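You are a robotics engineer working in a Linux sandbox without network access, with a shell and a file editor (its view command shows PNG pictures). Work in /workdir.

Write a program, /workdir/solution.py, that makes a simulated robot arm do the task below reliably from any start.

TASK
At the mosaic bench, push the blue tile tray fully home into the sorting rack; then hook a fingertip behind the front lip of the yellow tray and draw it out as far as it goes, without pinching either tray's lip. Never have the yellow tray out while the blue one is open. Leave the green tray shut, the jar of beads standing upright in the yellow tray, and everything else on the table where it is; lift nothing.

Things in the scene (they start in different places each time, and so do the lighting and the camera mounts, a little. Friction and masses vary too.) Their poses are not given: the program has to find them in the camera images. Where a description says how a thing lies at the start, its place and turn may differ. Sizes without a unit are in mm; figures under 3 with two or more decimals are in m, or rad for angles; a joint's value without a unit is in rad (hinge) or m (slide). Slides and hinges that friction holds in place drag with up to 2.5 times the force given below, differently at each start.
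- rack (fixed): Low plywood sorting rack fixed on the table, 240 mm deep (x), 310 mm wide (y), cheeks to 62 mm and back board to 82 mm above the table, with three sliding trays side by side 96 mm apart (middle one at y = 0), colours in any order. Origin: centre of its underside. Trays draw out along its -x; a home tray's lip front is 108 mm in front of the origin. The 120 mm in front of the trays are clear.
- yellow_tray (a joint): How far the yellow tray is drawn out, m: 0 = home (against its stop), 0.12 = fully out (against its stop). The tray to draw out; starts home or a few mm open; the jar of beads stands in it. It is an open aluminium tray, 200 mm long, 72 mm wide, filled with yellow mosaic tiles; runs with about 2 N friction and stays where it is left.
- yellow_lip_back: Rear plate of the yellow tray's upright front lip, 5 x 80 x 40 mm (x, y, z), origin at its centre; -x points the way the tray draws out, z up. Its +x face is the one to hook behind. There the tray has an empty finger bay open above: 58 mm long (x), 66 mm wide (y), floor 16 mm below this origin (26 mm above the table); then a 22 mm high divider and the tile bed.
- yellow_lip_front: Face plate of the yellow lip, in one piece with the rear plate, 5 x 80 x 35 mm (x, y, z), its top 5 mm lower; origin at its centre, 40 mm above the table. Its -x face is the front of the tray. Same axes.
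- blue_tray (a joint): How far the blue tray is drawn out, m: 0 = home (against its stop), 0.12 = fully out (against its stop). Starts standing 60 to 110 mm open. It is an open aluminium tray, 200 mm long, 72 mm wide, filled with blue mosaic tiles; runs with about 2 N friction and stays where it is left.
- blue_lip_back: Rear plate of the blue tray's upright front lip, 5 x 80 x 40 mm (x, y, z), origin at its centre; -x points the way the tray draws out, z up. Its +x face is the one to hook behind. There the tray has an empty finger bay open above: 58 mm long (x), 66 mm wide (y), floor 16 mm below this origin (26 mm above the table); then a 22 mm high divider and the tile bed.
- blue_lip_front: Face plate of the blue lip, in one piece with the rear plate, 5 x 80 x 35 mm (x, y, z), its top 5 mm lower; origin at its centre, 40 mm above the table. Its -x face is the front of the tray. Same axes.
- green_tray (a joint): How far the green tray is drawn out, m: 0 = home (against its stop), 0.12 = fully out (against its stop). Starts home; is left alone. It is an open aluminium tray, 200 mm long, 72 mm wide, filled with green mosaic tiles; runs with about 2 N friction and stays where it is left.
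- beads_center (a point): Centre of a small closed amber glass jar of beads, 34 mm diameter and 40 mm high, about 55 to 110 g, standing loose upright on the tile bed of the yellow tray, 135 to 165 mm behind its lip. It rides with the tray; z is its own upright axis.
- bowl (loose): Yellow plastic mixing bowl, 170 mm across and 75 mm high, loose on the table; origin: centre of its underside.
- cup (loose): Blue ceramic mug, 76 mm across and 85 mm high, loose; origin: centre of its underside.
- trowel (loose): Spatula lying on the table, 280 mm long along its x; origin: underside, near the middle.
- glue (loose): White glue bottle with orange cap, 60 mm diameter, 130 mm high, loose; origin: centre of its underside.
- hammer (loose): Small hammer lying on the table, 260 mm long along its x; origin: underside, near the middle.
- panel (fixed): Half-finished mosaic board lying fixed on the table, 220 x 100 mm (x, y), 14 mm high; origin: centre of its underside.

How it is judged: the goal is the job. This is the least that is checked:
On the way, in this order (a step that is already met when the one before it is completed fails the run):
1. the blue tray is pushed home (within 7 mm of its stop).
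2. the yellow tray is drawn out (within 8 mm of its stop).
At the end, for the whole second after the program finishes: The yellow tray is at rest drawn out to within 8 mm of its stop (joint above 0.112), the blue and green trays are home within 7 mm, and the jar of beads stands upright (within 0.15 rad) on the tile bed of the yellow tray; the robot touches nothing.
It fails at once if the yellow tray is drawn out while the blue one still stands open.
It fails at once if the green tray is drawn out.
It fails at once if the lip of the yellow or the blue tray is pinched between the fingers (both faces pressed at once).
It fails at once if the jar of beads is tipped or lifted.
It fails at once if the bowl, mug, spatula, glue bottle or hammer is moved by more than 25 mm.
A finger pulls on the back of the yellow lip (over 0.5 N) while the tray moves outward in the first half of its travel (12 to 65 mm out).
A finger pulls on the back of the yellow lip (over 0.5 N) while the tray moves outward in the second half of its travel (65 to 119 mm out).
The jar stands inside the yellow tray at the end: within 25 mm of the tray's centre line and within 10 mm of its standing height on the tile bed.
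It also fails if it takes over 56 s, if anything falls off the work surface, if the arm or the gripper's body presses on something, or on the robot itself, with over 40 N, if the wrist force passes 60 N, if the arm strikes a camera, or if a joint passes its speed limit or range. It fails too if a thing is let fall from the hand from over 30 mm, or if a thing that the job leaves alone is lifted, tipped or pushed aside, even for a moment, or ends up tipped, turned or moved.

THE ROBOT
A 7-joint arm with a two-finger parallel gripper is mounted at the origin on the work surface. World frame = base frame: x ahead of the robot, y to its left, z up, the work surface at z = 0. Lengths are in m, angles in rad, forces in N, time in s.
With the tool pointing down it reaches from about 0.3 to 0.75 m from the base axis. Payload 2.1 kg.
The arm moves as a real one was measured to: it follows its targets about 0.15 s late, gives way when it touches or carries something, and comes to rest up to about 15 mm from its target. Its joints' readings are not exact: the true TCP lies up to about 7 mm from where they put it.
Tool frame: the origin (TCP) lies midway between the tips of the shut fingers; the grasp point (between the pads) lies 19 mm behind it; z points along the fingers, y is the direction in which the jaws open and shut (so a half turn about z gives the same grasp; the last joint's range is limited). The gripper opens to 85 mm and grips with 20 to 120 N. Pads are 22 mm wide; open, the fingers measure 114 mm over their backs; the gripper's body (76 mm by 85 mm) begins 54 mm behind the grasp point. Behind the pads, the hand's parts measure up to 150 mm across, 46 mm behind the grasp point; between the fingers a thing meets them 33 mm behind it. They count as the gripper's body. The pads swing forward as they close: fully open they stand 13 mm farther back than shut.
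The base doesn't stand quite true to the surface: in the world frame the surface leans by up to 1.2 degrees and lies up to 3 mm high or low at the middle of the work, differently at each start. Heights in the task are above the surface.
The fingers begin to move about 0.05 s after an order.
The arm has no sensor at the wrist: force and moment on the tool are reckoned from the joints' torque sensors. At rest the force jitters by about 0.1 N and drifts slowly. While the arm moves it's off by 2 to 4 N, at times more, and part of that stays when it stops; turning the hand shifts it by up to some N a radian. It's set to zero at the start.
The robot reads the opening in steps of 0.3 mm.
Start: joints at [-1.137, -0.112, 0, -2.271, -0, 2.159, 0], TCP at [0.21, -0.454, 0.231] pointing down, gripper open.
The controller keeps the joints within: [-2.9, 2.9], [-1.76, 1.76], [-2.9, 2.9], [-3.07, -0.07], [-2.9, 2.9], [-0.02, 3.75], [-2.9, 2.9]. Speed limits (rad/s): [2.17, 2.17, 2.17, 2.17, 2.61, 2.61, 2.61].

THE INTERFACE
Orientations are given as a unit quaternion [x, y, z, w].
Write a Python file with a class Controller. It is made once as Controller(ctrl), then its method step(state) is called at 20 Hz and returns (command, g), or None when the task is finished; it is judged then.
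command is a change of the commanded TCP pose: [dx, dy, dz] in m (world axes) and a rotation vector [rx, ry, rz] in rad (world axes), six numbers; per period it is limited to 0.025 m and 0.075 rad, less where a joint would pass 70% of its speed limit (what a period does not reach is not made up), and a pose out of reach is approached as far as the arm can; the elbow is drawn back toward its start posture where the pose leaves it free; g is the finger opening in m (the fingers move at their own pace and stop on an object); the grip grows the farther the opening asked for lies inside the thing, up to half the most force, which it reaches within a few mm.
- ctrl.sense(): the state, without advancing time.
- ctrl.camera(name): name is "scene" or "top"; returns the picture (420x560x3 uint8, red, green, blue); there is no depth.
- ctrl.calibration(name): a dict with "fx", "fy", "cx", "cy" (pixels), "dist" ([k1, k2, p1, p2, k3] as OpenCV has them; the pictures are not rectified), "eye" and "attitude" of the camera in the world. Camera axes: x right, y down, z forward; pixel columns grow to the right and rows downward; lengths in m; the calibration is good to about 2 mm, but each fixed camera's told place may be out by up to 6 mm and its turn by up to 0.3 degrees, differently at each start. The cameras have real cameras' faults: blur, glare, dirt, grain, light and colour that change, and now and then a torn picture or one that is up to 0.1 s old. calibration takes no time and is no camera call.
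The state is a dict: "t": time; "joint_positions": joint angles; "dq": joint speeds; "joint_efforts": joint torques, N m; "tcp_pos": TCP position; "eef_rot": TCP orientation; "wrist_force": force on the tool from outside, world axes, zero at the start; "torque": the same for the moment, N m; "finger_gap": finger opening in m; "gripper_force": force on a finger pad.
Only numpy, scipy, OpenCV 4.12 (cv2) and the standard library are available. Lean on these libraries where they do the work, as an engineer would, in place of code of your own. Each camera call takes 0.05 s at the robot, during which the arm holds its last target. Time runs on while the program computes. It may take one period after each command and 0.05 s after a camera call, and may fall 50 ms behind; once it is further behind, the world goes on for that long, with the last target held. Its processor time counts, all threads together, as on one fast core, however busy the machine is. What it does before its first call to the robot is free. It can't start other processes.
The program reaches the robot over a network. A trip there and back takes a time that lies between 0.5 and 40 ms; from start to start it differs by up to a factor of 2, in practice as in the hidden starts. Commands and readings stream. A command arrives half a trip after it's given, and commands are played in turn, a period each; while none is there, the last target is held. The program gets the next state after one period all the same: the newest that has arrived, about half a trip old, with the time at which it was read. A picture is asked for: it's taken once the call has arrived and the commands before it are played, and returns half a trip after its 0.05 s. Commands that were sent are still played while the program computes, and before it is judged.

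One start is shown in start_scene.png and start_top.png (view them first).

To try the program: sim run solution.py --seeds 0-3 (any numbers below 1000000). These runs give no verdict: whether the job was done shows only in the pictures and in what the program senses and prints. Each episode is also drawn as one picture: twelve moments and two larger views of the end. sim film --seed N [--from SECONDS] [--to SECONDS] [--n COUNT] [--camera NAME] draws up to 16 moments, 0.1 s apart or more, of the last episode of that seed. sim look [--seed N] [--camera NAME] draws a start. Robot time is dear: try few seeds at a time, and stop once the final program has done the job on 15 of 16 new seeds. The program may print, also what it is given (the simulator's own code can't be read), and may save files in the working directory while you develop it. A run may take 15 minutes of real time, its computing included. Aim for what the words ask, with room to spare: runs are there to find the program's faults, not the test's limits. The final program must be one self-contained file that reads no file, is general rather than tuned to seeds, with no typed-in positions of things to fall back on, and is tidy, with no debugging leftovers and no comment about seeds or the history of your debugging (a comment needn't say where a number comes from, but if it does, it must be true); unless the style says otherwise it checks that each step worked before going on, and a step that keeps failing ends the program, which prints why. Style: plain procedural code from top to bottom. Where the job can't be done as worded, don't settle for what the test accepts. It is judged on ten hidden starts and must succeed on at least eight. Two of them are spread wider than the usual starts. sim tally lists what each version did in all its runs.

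View /workdir/start_scene.png

View /workdir/start_top.png

```bash
cd /workdir; ls -la; sim --help; sim run --help; sim look --help; sim film --help; nproc; python3 -c "import cv2,scipy;print(cv2.__version__,scipy.__version__)"
```

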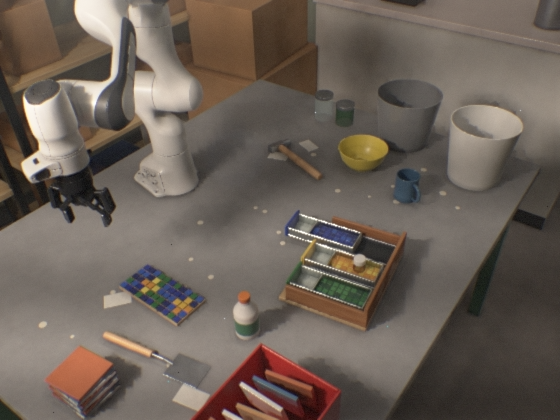

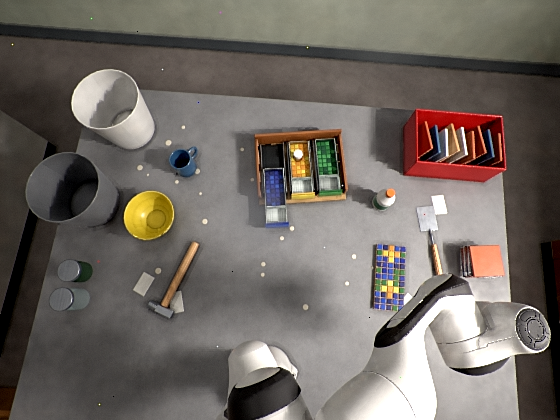

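```text
total 652
drwxr-xr-x  3 agent agent   4096 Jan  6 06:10 .
drwxr-xr-x 23 root  root    4096 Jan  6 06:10 ..
drwxr-xr-x  2 agent agent   4096 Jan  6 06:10 pics
-rw-r--r--  1 agent agent 317914 Jan  1  1970 start_scene.png
-rw-r--r--  1 agent agent 335569 Jan  1  1970 start_top.png
usage: sim [-h] {run,look,film,tally} ...

positional arguments:
  {run,look,film,tally}

options:
  -h, --help            show this help message and exit
usage: sim run [-h] [--seeds SEEDS] [--film] program

positional arguments:
  program

options:
  -h, --help     show this help message and exit
  --seeds SEEDS
  --film
usage: sim look [-h] [--seed SEED] [--camera CAMERA]

options:
  -h, --help       show this help message and exit
  --seed SEED
  --camera CAMERA
usage: sim film [-h] [--seed SEED] [--from START] [--to STOP] [--n N]
                [--camera CAMERA]

options:
  -h, --help       show this help message and exit
  --seed SEED
  --from START
  --to STOP
  --n N
  --camera CAMERA
4
4.12.0 1.16.1
```

```bash
cd /workdir; mkdir -p data; cat > grab.py <<'E'
import numpy as np, pickle, time, os
class Controller:
    def __init__(s, ctrl):
        d={'cal':{n:ctrl.calibration(n) for n in('scene','top')},'img':{n:[ctrl.camera(n) for _ in range(5)] for n in('scene','top')},'st':ctrl.sense()}
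        k=len(os.listdir('data'))
        pickle.dump(d,open('data/%03d.pkl'%k,'wb'))
        print(k,d['cal'],d['st'])
    def step(s,st): return None
E
time sim run grab.py --seeds 0-0; ls data pics; sim look --seed 1 --camera top; ls pics
```

```text
seed 0: ran (1.82 s)
  peaks (forces smoothed over 0.04 s; joint_speed as a share of its limit): {'wrist_N': 0.05, 'joint_speed': 0.0}
  printed:
    0 {'scene': {'fx': 529.4333333333334, 'fy': 529.4333333333334, 'cx': 294.20000000000005, 'cy': 221.98333333333332, 'dist': array([-0.0024,  0.    ,  0.    ,  0.    ,  0.    ]), 'eye': array([ 1.13515236, -0.97479835,  1.06800103]), 'attitude': array([ 0.86840484,  0.2696737 , -0.11987646, -0.39847053])}, 'top': {'fx': 343.6125, 'fy': 343.0525, 'cx': 283.945, 'cy': 212.02875, 'dist': array([-5.397e-02,  6.045e-02, -7.000e-05,  4.300e-04, -1.970e-02]), 'eye': array([ 0.24984782, -0.03586149,  1.18155991]), 'attitude': array([-0.69361527,  0.71204628, -0.07327372,  0.08073976])}} {'t': 0.525, 'joint_positions': array([-1.13700182e+00, -1.11750233e-01, -4.78378713e-06, -2.27165098e+00,
           -6.86788203e-06,  2.15923413e+00, -2.59282597e-05]), 'dq': array([-0.00118376, -0.00108472,  0.0029949 ,  0.00282862,  0.00067815,
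           -0.00095837, -0.00041639]), 'joint_efforts': array([ 1.18733097e-01, -2.59008130e+01, -2.78885341e-02,  2.25303329e+01,
            6.40440786e-01,  2.41588362e+00, -8.43895079e-03]), 'tcp_pos': array([ 0.21001632, -0.45339044,  0.23100745]), 'eef_rot': array([ 8.42715665e-01, -5.38358799e-01, -2.82272364e-04, -1.77265105e-04]), 'wrist_force': array([-0.20697492, -0.4830439 , -0.05559808]), 'torque': array([-0.07677681,  0.03215463, -0.0203119 ]), 'gripper_force': 0.0, 'finger_gap': 0.085425}
1 run
data:
000.pkl

pics:
picture: /workdir/pics/look_1.png
look_1.png

real	0m14.885s
user	0m0.062s
sys	0m0.012s
```

```bash
cd /workdir; sim run grab.py --seeds 1-11 | grep -v "^ " ; cat > v.py <<'E'
import pickle,cv2,numpy as np,glob
D=[pickle.load(open(f,'rb')) for f in sorted(glob.glob('data/*.pkl'))]
for n in('top','scene'):
    ims=[d['img'][n][0][...,::-1] for d in D]
    cv2.imwrite(f'pics/all_{n}.png',np.vstack([np.hstack(ims[i:i+3]) for i in range(0,12,3)]))
for d in D: print(d['cal']['top']['eye'],d['cal']['scene']['eye'],d['cal']['top']['fx'],d['cal']['scene']['fx'])
E
python3 v.py
```

View /workdir/pics/all_top.png

View /workdir/pics/all_scene.png

```text
seed 1: ran (1.82 s)
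seed 2: ran (1.82 s)
seed 3: ran (1.82 s)
seed 4: ran (1.82 s)
seed 5: ran (1.82 s)
seed 6: ran (1.82 s)
seed 7: ran (1.82 s)
seed 8: ran (1.82 s)
seed 9: ran (1.82 s)
seed 10: ran (1.82 s)
seed 11: ran (1.82 s)
11 run
[ 0.24984782 -0.03586149  1.18155991] [ 1.13515236 -0.97479835  1.06800103] 343.6125 529.4333333333334
[ 0.25184856 -0.01081758  1.20400035] [ 1.15466499 -0.98313225  1.02785511] 343.6125 529.4333333333334
[ 0.23252135 -0.01890196  1.19900159] [ 1.13214782 -0.97826854  1.06829183] 343.6125 529.4333333333334
[ 0.23912497 -0.01189584  1.20401438] [ 1.15035815 -0.97135009  1.05049242] 343.6125 529.4333333333334
[ 0.2471734  -0.02098041  1.20936464] [ 1.16336207 -0.94330067  1.06128129] 343.6125 529.4333333333334
[ 0.24232743 -0.02075522  1.19037875] [ 1.14149107 -0.99315428  1.04426553] 343.6125 529.4333333333334
[ 0.28610729 -0.0304523   1.19886761] [ 1.15160215 -0.97234917  1.05848079] 343.6125 529.4333333333334
[ 0.21764152 -0.04078311  1.18268729] [ 1.11933233 -0.99681184  1.02867623] 343.6125 529.4333333333334
[ 0.27221553 -0.00168076  1.19716657] [ 1.17527305 -0.96191113  1.03338201] 343.6125 529.4333333333334
[ 0.2585168  -0.00421754  1.20713901] [ 1.15639448 -0.94834005  1.04596026] 343.6125 529.4333333333334
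[ 0.28523105 -0.03105015  1.2146318 ] [ 1.15224417 -0.96593378  1.04573263] 343.6125 529.4333333333334
[ 0.22950861 -0.01235339  1.20590566] [ 1.12122828 -0.93944281  1.06955115] 343.6125 529.4333333333334
```

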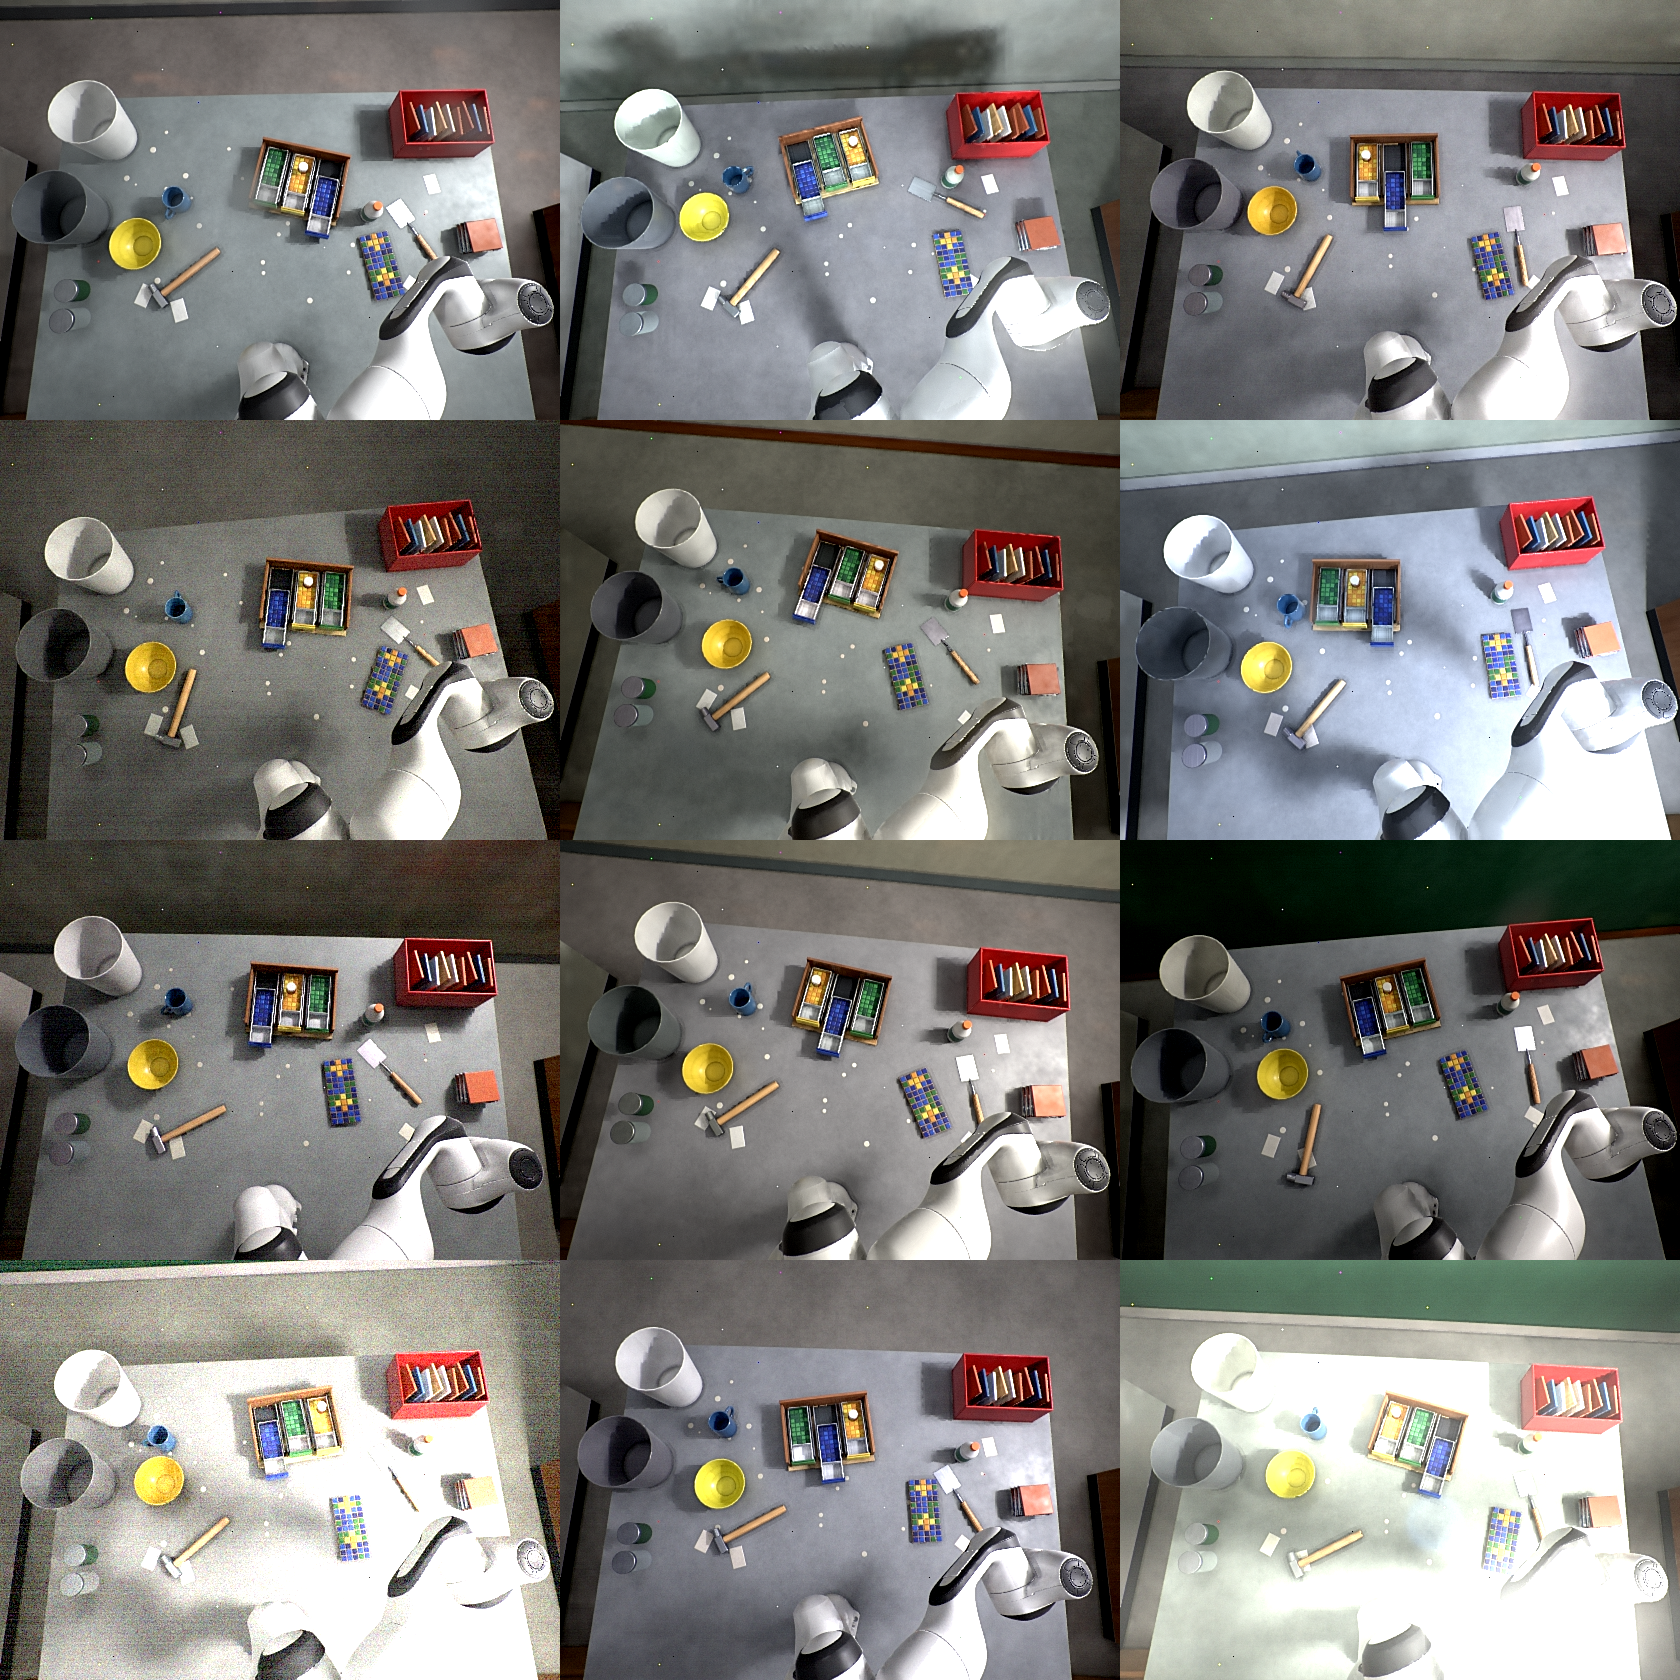

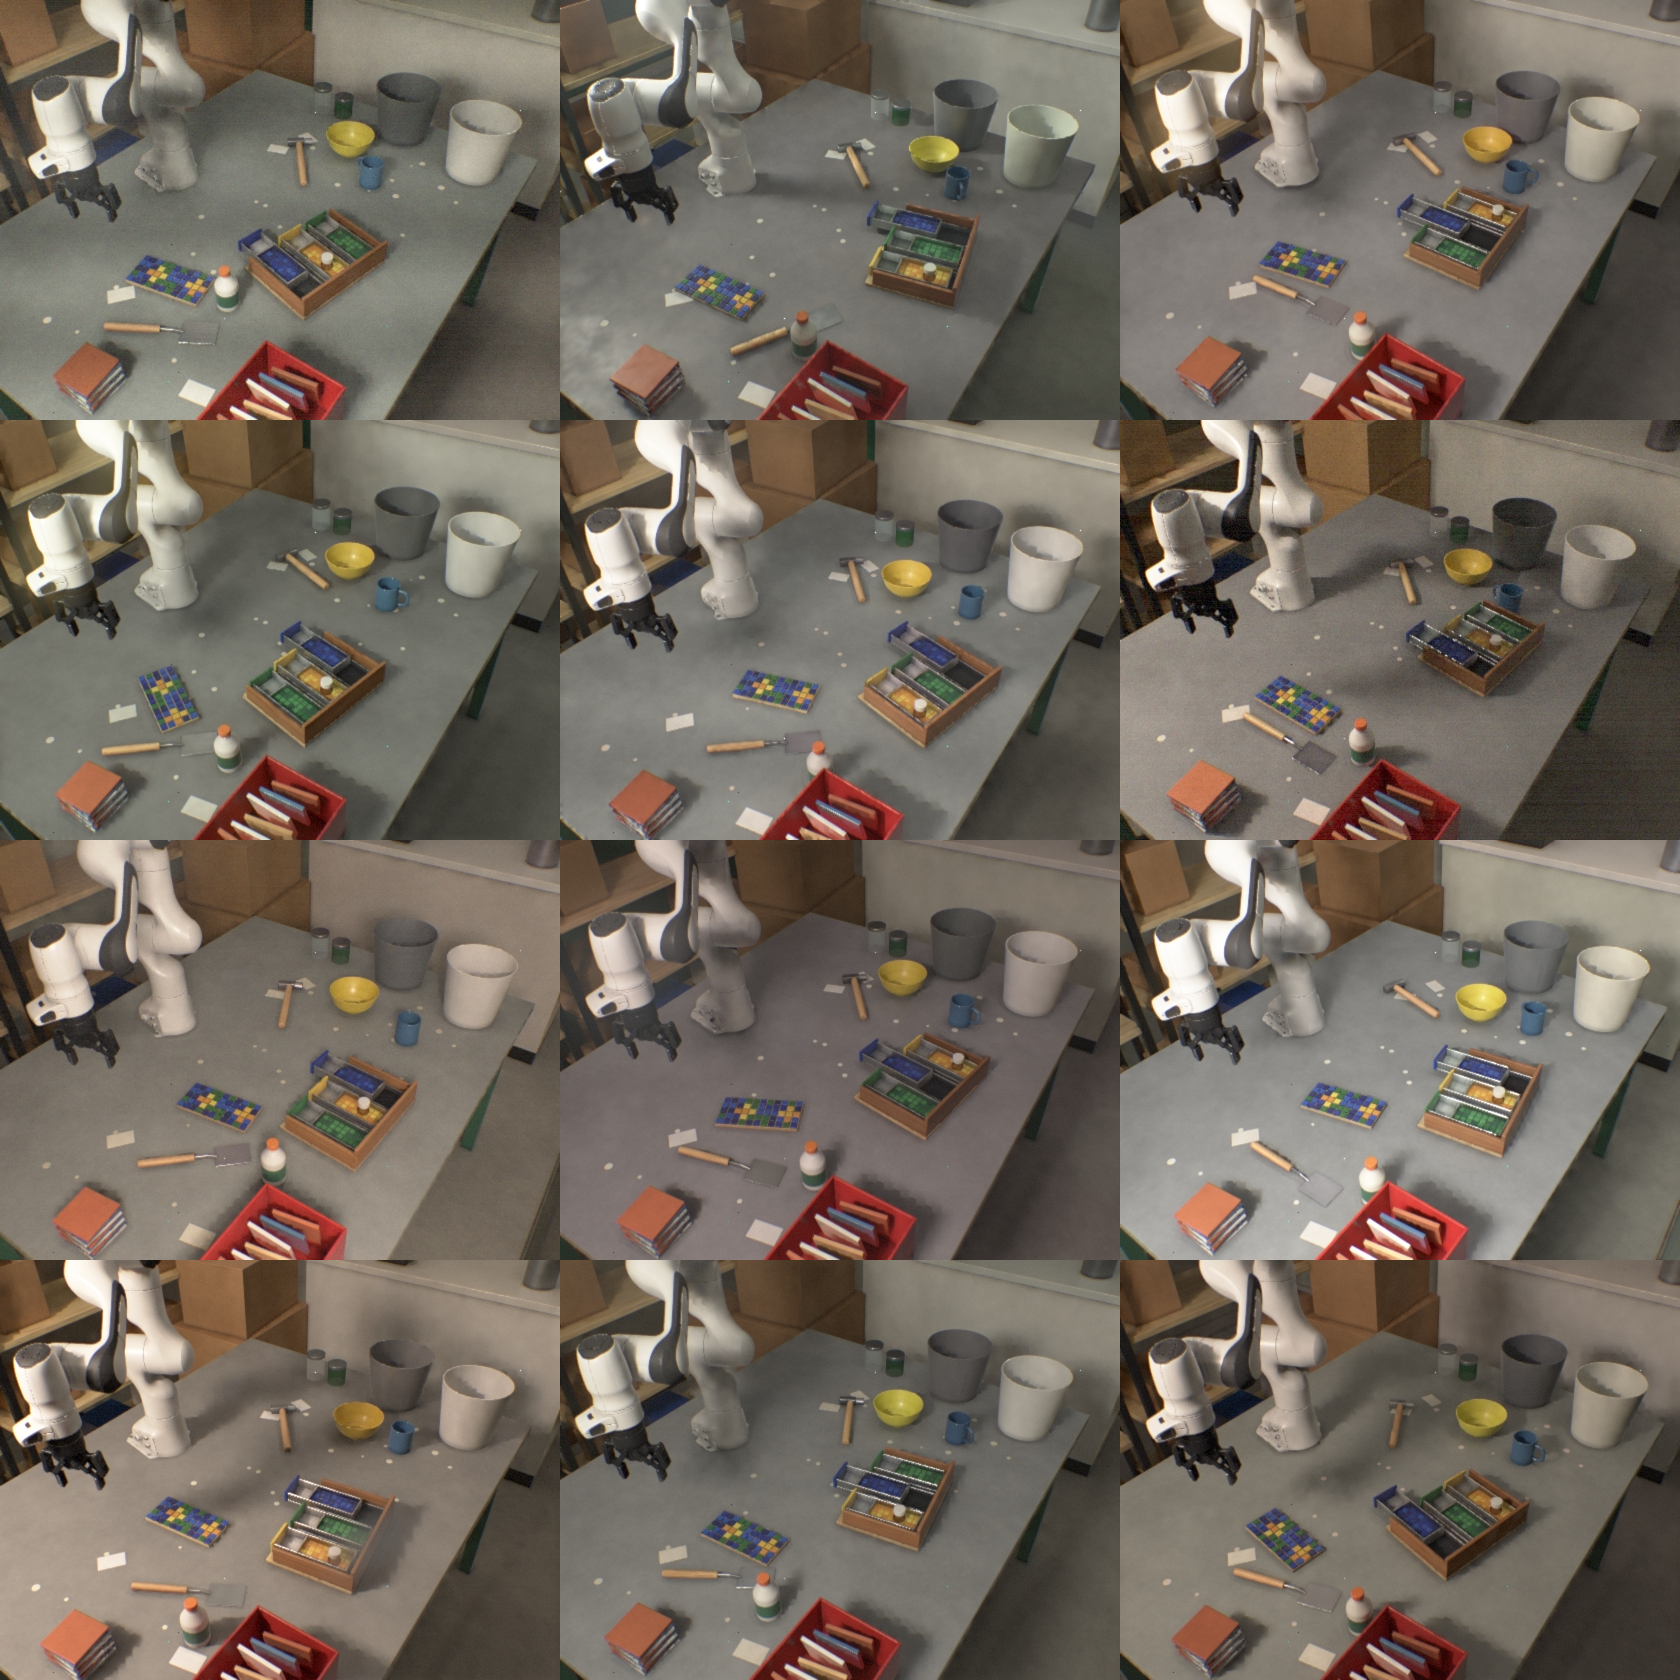

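```bash
cd /workdir; cat > v2.py <<'E'
import pickle,cv2,numpy as np,glob
from scipy.spatial.transform import Rotation as R
D=[pickle.load(open(f,'rb')) for f in sorted(glob.glob('data/*.pkl'))]
def proj(c,P):
    Q=R.from_quat(c['attitude']).inv().apply(P.reshape(-1,3)-c['eye'])
    K=np.array([[c['fx'],0,c['cx']],[0,c['fy'],c['cy']],[0,0,1]])
    return cv2.projectPoints(Q,np.zeros(3),np.zeros(3),K,c['dist'])[0].reshape(P.shape[:-1]+(2,))
if __name__=='__main__':
  for n in('top','scene'):
    ims=[]
    for i in (2,4,9,11):
        d=D[i]
        im=np.median(d['img'][n],0).astype(np.uint8)[...,::-1]
        u,v=proj(d['cal'][n],np.array([[.62,0,.04]]))[0].astype(int)
        r=75 if n=='top' else 100
        ims.append(cv2.resize(im[v-r:v+r,u-r:u+r],(900,900),interpolation=cv2.INTER_CUBIC))
    cv2.imwrite(f'pics/z_{n}.png',np.vstack([np.hstack(ims[:2]),np.hstack(ims[2:])]))
E
python3 v2.py
```

View /workdir/pics/z_top.png

View /workdir/pics/z_scene.png

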